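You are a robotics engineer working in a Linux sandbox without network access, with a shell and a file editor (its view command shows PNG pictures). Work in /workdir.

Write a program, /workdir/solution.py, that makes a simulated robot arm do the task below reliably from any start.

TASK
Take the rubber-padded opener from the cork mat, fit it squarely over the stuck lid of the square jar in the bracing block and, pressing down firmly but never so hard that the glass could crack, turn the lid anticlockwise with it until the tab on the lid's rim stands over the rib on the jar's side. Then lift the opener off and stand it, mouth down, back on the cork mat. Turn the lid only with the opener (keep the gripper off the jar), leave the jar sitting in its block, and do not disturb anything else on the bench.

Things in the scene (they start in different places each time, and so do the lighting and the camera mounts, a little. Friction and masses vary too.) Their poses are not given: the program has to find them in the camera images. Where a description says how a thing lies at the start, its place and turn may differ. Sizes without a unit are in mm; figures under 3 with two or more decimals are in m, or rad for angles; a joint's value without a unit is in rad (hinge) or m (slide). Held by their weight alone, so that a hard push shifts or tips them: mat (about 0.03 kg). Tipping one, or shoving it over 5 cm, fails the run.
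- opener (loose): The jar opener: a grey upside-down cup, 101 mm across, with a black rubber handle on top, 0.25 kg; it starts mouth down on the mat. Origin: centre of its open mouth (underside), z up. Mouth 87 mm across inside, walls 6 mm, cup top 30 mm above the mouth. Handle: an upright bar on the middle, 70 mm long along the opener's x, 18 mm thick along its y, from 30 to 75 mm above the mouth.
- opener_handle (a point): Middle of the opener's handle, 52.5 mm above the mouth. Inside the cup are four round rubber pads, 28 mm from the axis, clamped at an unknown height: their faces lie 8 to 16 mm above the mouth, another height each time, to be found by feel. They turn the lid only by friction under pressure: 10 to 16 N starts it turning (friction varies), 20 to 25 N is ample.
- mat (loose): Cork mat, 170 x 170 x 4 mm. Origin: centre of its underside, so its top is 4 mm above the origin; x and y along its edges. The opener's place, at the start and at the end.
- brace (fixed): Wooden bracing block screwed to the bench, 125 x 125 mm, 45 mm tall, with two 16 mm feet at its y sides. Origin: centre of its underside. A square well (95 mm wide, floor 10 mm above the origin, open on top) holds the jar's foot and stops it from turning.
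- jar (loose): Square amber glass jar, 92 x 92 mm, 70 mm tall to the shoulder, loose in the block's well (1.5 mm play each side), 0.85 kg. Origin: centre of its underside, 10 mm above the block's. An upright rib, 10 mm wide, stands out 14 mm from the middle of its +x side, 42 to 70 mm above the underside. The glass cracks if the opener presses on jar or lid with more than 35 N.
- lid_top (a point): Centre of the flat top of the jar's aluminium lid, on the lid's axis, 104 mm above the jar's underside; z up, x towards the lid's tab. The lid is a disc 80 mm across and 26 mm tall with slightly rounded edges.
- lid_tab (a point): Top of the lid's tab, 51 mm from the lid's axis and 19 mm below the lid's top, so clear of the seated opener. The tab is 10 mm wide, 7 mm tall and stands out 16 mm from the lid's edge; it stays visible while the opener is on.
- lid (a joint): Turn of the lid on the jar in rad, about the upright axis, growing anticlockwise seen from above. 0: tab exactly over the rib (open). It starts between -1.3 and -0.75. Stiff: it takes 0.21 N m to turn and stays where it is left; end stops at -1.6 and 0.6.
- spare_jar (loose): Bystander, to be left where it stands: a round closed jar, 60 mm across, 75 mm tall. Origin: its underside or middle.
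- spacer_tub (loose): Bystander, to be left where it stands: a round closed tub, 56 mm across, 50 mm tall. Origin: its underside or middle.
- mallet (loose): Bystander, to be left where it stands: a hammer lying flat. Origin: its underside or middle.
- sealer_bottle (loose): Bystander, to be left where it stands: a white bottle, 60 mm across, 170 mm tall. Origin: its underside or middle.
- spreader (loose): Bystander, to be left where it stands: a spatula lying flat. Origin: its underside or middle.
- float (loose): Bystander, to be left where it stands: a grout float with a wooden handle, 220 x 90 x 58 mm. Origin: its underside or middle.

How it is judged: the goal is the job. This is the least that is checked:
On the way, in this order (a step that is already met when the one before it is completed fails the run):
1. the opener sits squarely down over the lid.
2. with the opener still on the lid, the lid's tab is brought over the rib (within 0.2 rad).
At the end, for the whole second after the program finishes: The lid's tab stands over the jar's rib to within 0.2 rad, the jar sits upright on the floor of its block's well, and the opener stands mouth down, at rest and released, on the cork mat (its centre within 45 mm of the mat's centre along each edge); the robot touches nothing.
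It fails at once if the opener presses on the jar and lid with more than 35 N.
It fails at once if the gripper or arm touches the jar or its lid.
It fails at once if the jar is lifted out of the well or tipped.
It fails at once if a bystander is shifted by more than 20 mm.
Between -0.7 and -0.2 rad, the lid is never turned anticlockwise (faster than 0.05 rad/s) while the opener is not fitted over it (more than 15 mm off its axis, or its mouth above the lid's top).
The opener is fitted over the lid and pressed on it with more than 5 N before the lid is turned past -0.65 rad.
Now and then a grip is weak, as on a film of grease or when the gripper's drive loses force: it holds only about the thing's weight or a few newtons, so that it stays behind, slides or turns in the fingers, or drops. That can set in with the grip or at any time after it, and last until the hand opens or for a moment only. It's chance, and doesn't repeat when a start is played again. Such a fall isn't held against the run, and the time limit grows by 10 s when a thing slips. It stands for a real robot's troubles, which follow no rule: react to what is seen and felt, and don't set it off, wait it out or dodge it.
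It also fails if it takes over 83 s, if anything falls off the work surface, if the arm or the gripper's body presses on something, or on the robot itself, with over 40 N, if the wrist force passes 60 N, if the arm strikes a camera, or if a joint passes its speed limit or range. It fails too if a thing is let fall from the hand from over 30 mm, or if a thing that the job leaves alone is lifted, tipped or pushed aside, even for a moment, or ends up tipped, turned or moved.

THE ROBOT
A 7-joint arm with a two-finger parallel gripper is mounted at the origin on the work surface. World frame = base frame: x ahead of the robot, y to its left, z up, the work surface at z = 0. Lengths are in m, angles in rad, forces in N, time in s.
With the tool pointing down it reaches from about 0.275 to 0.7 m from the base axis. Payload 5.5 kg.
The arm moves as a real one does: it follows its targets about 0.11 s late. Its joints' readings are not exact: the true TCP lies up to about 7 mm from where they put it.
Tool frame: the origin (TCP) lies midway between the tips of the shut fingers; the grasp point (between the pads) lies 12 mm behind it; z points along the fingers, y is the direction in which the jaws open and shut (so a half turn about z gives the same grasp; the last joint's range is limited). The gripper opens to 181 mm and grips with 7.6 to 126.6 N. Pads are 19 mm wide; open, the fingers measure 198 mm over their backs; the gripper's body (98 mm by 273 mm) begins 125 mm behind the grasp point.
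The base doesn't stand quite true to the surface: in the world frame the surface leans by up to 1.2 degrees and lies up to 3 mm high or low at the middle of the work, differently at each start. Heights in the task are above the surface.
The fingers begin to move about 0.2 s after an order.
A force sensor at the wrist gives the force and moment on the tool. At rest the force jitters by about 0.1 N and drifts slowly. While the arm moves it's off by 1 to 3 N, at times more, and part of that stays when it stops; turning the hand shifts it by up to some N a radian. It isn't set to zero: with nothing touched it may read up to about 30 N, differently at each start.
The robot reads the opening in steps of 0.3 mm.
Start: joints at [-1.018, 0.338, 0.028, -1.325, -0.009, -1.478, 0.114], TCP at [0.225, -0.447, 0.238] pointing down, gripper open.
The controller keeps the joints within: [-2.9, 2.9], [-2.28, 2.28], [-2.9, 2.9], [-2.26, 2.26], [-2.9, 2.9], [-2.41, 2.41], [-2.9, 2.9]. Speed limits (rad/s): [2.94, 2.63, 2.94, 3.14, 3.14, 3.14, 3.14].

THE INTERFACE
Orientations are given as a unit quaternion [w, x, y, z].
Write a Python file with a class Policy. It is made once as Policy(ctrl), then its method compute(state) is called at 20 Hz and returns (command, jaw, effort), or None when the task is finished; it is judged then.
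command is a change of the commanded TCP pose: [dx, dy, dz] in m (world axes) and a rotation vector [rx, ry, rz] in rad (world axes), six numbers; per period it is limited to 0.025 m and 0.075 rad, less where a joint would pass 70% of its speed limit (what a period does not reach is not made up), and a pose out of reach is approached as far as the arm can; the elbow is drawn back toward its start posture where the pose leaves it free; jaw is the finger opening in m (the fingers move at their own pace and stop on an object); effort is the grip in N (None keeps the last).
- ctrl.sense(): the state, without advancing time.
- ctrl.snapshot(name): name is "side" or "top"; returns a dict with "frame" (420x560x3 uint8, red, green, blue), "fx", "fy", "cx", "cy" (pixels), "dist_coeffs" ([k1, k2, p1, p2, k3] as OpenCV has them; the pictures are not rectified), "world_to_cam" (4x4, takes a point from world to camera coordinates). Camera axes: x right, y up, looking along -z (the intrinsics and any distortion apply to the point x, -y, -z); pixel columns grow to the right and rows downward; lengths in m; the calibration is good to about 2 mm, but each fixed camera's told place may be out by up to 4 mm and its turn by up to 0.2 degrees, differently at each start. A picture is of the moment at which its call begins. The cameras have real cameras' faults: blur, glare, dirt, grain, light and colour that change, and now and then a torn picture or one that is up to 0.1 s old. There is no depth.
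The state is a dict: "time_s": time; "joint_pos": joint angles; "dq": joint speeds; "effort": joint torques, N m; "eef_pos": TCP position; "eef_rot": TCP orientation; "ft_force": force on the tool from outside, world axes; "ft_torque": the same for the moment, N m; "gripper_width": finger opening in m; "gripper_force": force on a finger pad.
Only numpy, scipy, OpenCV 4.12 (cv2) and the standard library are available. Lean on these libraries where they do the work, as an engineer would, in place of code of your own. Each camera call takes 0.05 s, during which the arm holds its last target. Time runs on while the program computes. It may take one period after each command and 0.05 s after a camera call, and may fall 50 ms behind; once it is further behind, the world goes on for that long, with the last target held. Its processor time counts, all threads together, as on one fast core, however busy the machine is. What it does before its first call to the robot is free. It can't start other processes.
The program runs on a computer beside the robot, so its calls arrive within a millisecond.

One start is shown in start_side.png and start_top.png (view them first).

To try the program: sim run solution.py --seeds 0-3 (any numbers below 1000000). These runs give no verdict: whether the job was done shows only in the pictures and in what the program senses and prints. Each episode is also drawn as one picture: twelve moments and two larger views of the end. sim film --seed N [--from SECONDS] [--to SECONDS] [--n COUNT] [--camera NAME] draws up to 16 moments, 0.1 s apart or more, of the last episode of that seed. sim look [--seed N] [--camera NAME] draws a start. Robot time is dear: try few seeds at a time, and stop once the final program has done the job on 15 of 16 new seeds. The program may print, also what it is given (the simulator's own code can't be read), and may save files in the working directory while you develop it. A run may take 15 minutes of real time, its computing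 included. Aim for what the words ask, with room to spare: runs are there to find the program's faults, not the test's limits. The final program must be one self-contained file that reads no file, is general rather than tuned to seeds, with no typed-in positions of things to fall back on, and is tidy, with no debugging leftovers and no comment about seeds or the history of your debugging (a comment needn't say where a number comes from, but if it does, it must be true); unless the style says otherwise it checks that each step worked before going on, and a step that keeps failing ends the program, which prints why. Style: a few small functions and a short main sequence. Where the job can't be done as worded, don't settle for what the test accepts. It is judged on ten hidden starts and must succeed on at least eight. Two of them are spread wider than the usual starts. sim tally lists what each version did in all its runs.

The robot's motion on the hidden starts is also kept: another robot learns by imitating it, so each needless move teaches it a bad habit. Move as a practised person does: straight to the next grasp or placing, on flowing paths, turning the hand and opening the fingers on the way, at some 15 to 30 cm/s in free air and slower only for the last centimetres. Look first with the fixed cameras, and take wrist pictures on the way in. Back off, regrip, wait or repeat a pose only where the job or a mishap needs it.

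View /workdir/start_side.png

View /workdir/start_top.png

```bash
cd /workdir; ls -la; sim --help; sim run --help; sim look --help; nproc; python3 -V; python3 -c "import matplotlib"
```

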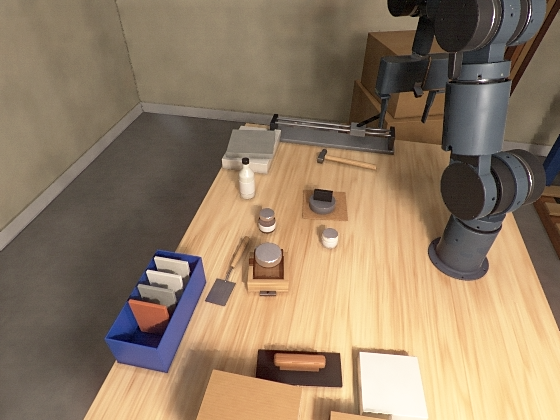

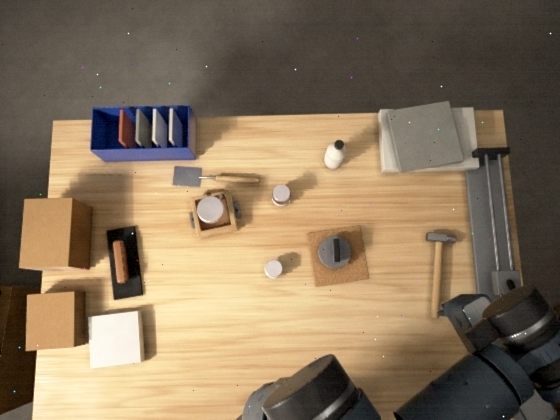

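```text
total 652
drwxr-xr-x  3 agent agent   4096 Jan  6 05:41 .
drwxr-xr-x 23 root  root    4096 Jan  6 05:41 ..
drwxr-xr-x  2 agent agent   4096 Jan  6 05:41 pics
-rw-r--r--  1 agent agent 347697 Jan  1  1970 start_side.png
-rw-r--r--  1 agent agent 306094 Jan  1  1970 start_top.png
usage: sim [-h] {run,look,film,tally} ...

positional arguments:
  {run,look,film,tally}

options:
  -h, --help            show this help message and exit
usage: sim run [-h] [--seeds SEEDS] [--film] program

positional arguments:
  program

options:
  -h, --help     show this help message and exit
  --seeds SEEDS
  --film
usage: sim look [-h] [--seed SEED] [--camera CAMERA]

options:
  -h, --help       show this help message and exit
  --seed SEED
  --camera CAMERA
4
Python 3.13.15
Traceback (most recent call last):
  File "<string>", line 1, in <module>
    import matplotlib
ModuleNotFoundError: No module named 'matplotlib'
```

```bash
cd /workdir; mkdir -p data; cat > probe.py <<'E'
import pickle, numpy as np, os, time
class Policy:
    def __init__(s, ctrl): s.c=ctrl
    def compute(s, st):
        d={'st':st,'side':[],'top':[]}
        for i in range(5):
            for n in ('side','top'): d[n].append(s.c.snapshot(n))
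        fn='data/p_%d.pkl'%int(abs(d['top'][0]['world_to_cam'][0,3])*1e9%1e6)
        pickle.dump(d,open(fn,'wb'))
        print('FILE',fn)
        np.set_printoptions(precision=4,suppress=True)
        print(st)
        for n in ('side','top'):
            print({k:v for k,v in d[n][0].items() if k!='frame'}, np.linalg.inv(d[n][0]['world_to_cam'])[:3,3])
        return None
E
sim run probe.py --seeds 0-1; ls data pics
```

```text
seed 0: ran (1.8 s)
  peaks (forces smoothed over 0.04 s; joint_speed as a share of its limit): {'wrist_N': 0.02, 'joint_speed': 0.0}
  printed:
    FILE data/p_819154.pkl
    {'time_s': 0.0, 'joint_pos': array([-1.0182,  0.3387,  0.0281, -1.3255, -0.0092, -1.4785,  0.1141]), 'dq': array([-0.0034, -0.0014, -0.0026, -0.0006,  0.0015,  0.0056,  0.0005]), 'effort': array([ -0.4556, -54.1245,  -3.3679,  25.8424,  -1.7868,   0.076 ,
             0.005 ]), 'eef_pos': array([ 0.2245, -0.4465,  0.2381]), 'eef_rot': array([-0.0003,  0.8512, -0.5248, -0.0004]), 'ft_force': array([  6.1066,  11.8587, -19.8711]), 'ft_torque': array([ 0.3728, -0.0205,  0.101 ]), 'gripper_force': 0.0, 'gripper_width': 0.180831}
    {'fx': 378.0991666666667, 'fy': 377.6208333333334, 'cx': 283.57166666666666, 'cy': 209.75083333333333, 'dist_coeffs': array([-0.0562,  0.0644,  0.0006,  0.0008, -0.0208]), 'world_to_cam': array([[-0.9788, -0.2044,  0.0126,  0.6046],
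           [ 0.1462, -0.6542,  0.742 , -0.1733],
           [-0.1434,  0.7282,  0.6702, -1.2649],
           [ 0.    ,  0.    ,  0.    ,  1.    ]])} [0.4357 0.9313 0.9687]
    {'fx': 470.435, 'fy': 470.435, 'cx': 279.5, 'cy': 209.5, 'dist_coeffs': array([0., 0., 0., 0., 0.]), 'world_to_cam': array([[-0.0059, -0.9999, -0.01  , -0.0158],
           [ 0.9812, -0.0077,  0.193 , -0.6279],
           [-0.1931, -0.0087,  0.9811, -1.3923],
           [ 0.    ,  0.    ,  0.    ,  1.    ]])} [ 0.3471 -0.0327  1.4871]
seed 1: ran (1.8 s)
  peaks (forces smoothed over 0.04 s; joint_speed as a share of its limit): {'wrist_N': 0.03, 'joint_speed': 0.0}
  printed:
    FILE data/p_127340.pkl
    {'time_s': 0.0, 'joint_pos': array([-1.0182,  0.3387,  0.0281, -1.3255, -0.0092, -1.4785,  0.1141]), 'dq': array([-0.0028, -0.0001,  0.0038,  0.0023,  0.002 ,  0.003 ,  0.0017]), 'effort': array([  0.6937, -54.2862,  -2.8357,  25.8314,  -1.6721,   0.0746,
             0.005 ]), 'eef_pos': array([ 0.2245, -0.4465,  0.2381]), 'eef_rot': array([-0.0003,  0.8512, -0.5248, -0.0004]), 'ft_force': array([  1.7996, -11.2184,  -5.1217]), 'ft_torque': array([ 0.0307, -0.    , -0.0008]), 'gripper_force': 0.0, 'gripper_width': 0.180831}
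    {'fx': 378.0991666666667, 'fy': 377.6208333333334, 'cx': 283.57166666666666, 'cy': 209.75083333333333, 'dist_coeffs': array([-0.0562,  0.0644,  0.0006,  0.0008, -0.0208]), 'world_to_cam': array([[-0.9848, -0.1737, -0.0001,  0.6106],
           [ 0.1161, -0.6586,  0.7435, -0.1439],
           [-0.1292,  0.7322,  0.6687, -1.2924],
           [ 0.    ,  0.    ,  0.    ,  1.    ]])} [0.451  0.9576 0.9713]
    {'fx': 470.435, 'fy': 470.435, 'cx': 279.5, 'cy': 209.5, 'dist_coeffs': array([0., 0., 0., 0., 0.]), 'world_to_cam': array([[-0.0378, -0.9993, -0.0062,  0.0181],
           [ 0.9823, -0.0382,  0.1832, -0.6274],
           [-0.1833,  0.0009,  0.9831, -1.4206],
           [ 0.    ,  0.    ,  0.    ,  1.    ]])} [ 0.3565 -0.0047  1.5115]
2 run
data:
p_127340.pkl
p_819154.pkl

pics:
```

```bash
cd /workdir; mv data/p_819154.pkl data/s0.pkl; mv data/p_127340.pkl data/s1.pkl
sed -i '/print(st)/,/print({k/d' probe.py
sim run probe.py --seeds 2-15 > log.txt; awk '/^seed/{s=$2; sub(":","",s)} /FILE/{print "mv "$2" data/s"s".pkl"}' log.txt | sh; ls data pics
cat > mos.py <<'E'
import pickle,cv2,numpy as np
for cam in('top','side'):
    ims=[pickle.load(open(f'data/s{i}.pkl','rb'))[cam][0]['frame'][...,::-1] for i in range(12)]
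    cv2.imwrite(f'pics/m_{cam}.png',np.vstack([np.hstack(ims[i:i+3]) for i in range(0,12,3)]))
E
python3 mos.py
```

View /workdir/pics/m_top.png

View /workdir/pics/m_side.png

```text
data:
s0.pkl
s1.pkl
s10.pkl
s11.pkl
s12.pkl
s13.pkl
s14.pkl
s15.pkl
s2.pkl
s3.pkl
s4.pkl
s5.pkl
s6.pkl
s7.pkl
s8.pkl
s9.pkl

pics:
```

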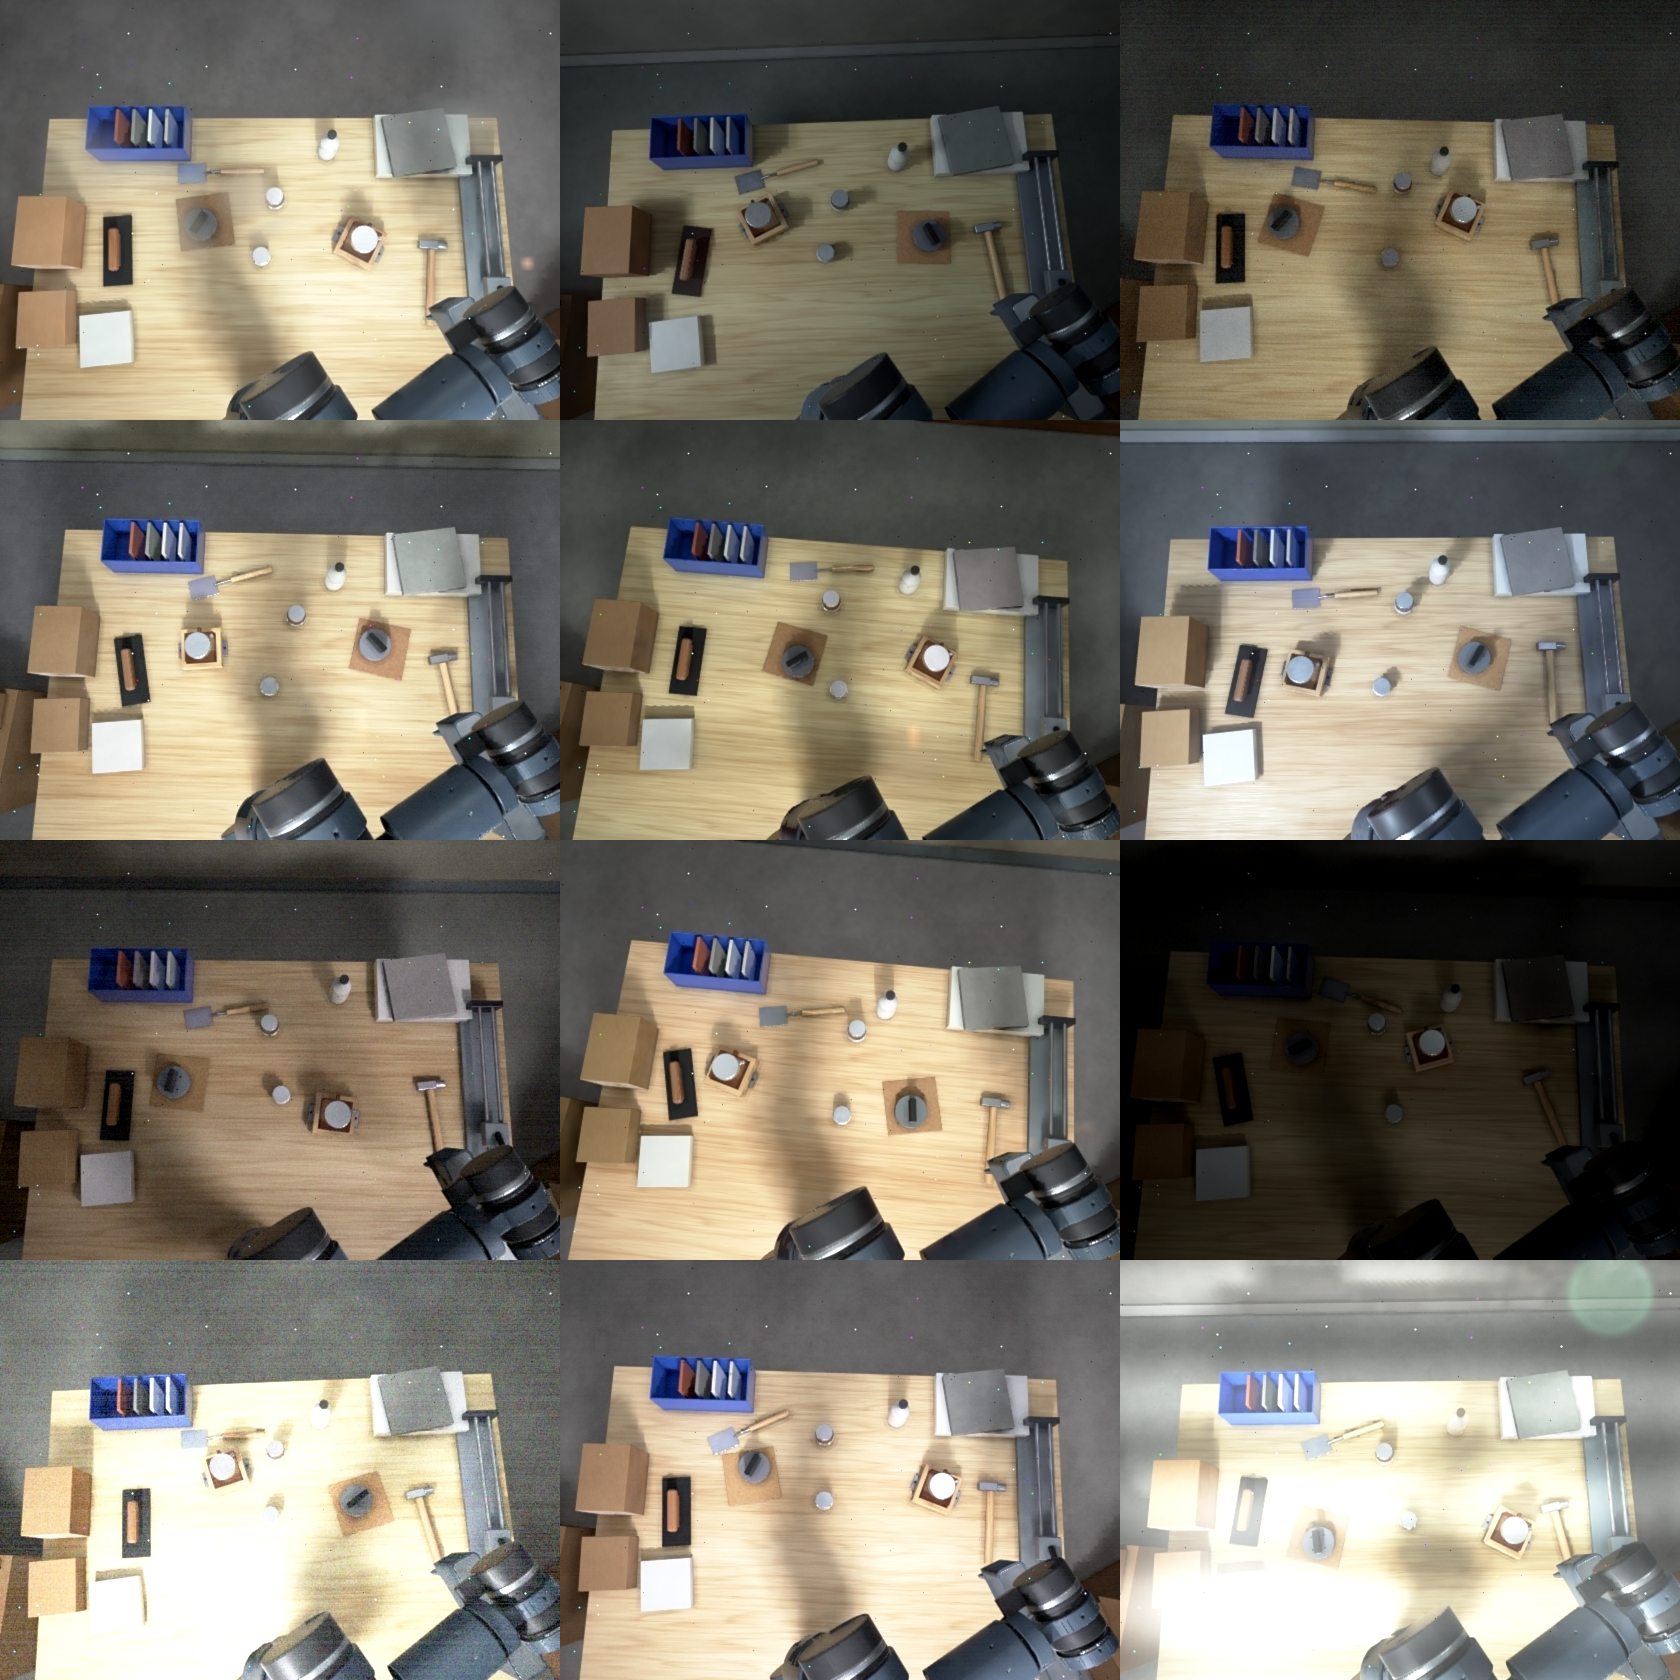

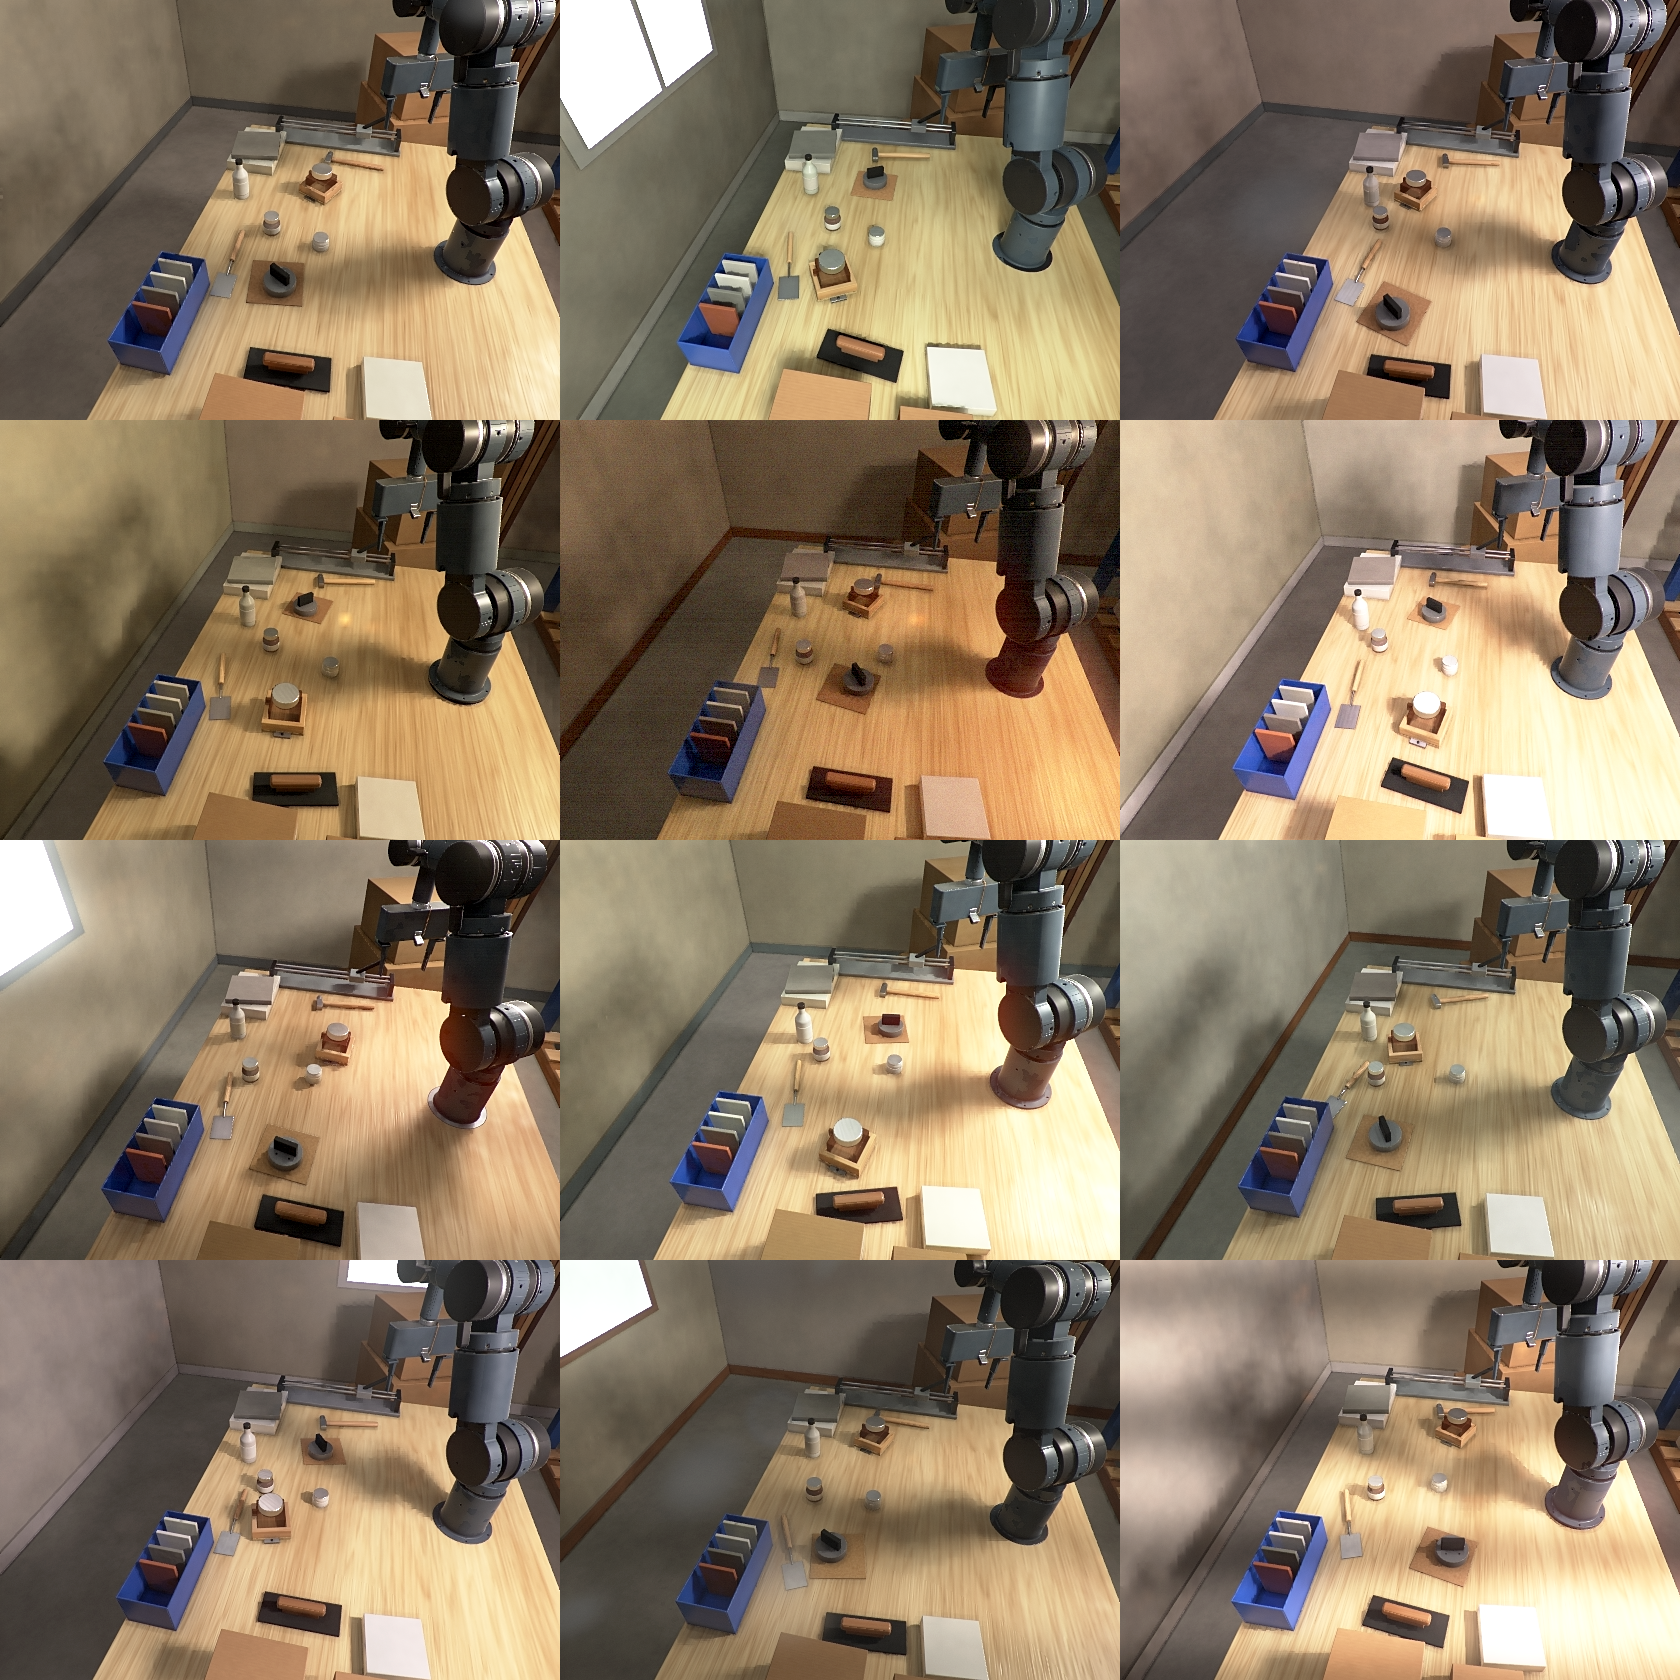

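```bash
cd /workdir; cat > zoom.py <<'E'
import pickle,cv2,numpy as np
top=[(360,240),(201,216),(342,212),(200,228),(374,240),(184,250),(335,274),(168,228),(310,205),(225,208),(380,226),(392,272)]
side=[(321,180),(272,270),(295,186),(285,283),(304,174),(305,294),(335,200),(287,303),(284,200),(271,253),(316,171),(336,163)]
for cam,pp in(('top',top),('side',side)):
    ims=[]
    for i,(u,v) in enumerate(pp):
        d=pickle.load(open(f'data/s{i}.pkl','rb'))[cam]
        f=np.mean([x['frame'][...,::-1] for x in d],0)[v-36:v+36,u-36:u+36]
        print(cam,i,[round(x['frame'].mean()) for x in d])
        f=f/np.percentile(f,99.5)*255
        ims.append(cv2.resize(f,None,fx=6,fy=6,interpolation=cv2.INTER_CUBIC).clip(0,255).astype('u1'))
    cv2.imwrite(f'pics/z_{cam}.png',np.vstack([np.hstack(ims[i:i+4]) for i in range(0,12,4)]))
E
python3 zoom.py
```

View /workdir/pics/z_top.png

View /workdir/pics/z_side.png

```text
top 0 [137, 137, 137, 137, 137]
top 1 [65, 65, 65, 65, 65]
top 2 [73, 73, 73, 73, 73]
top 3 [129, 129, 129, 129, 129]
top 4 [101, 101, 100, 101, 101]
top 5 [121, 121, 121, 121, 121]
top 6 [82, 82, 82, 82, 82]
top 7 [126, 126, 126, 126, 126]
top 8 [15, 16, 16, 16, 16]
top 9 [169, 168, 169, 169, 169]
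top 10 [142, 142, 143, 142, 142]
top 11 [193, 194, 193, 191, 190]
side 0 [112, 112, 112, 112, 112]
side 1 [129, 129, 129, 126, 128]
side 2 [114, 114, 114, 114, 114]
side 3 [103, 103, 103, 101, 102]
side 4 [89, 88, 89, 89, 89]
side 5 [164, 164, 164, 164, 164]
side 6 [119, 120, 121, 120, 119]
side 7 [139, 139, 139, 139, 139]
side 8 [122, 121, 122, 122, 122]
side 9 [120, 120, 120, 121, 121]
side 10 [102, 103, 103, 103, 103]
side 11 [143, 147, 147, 147, 143]
```

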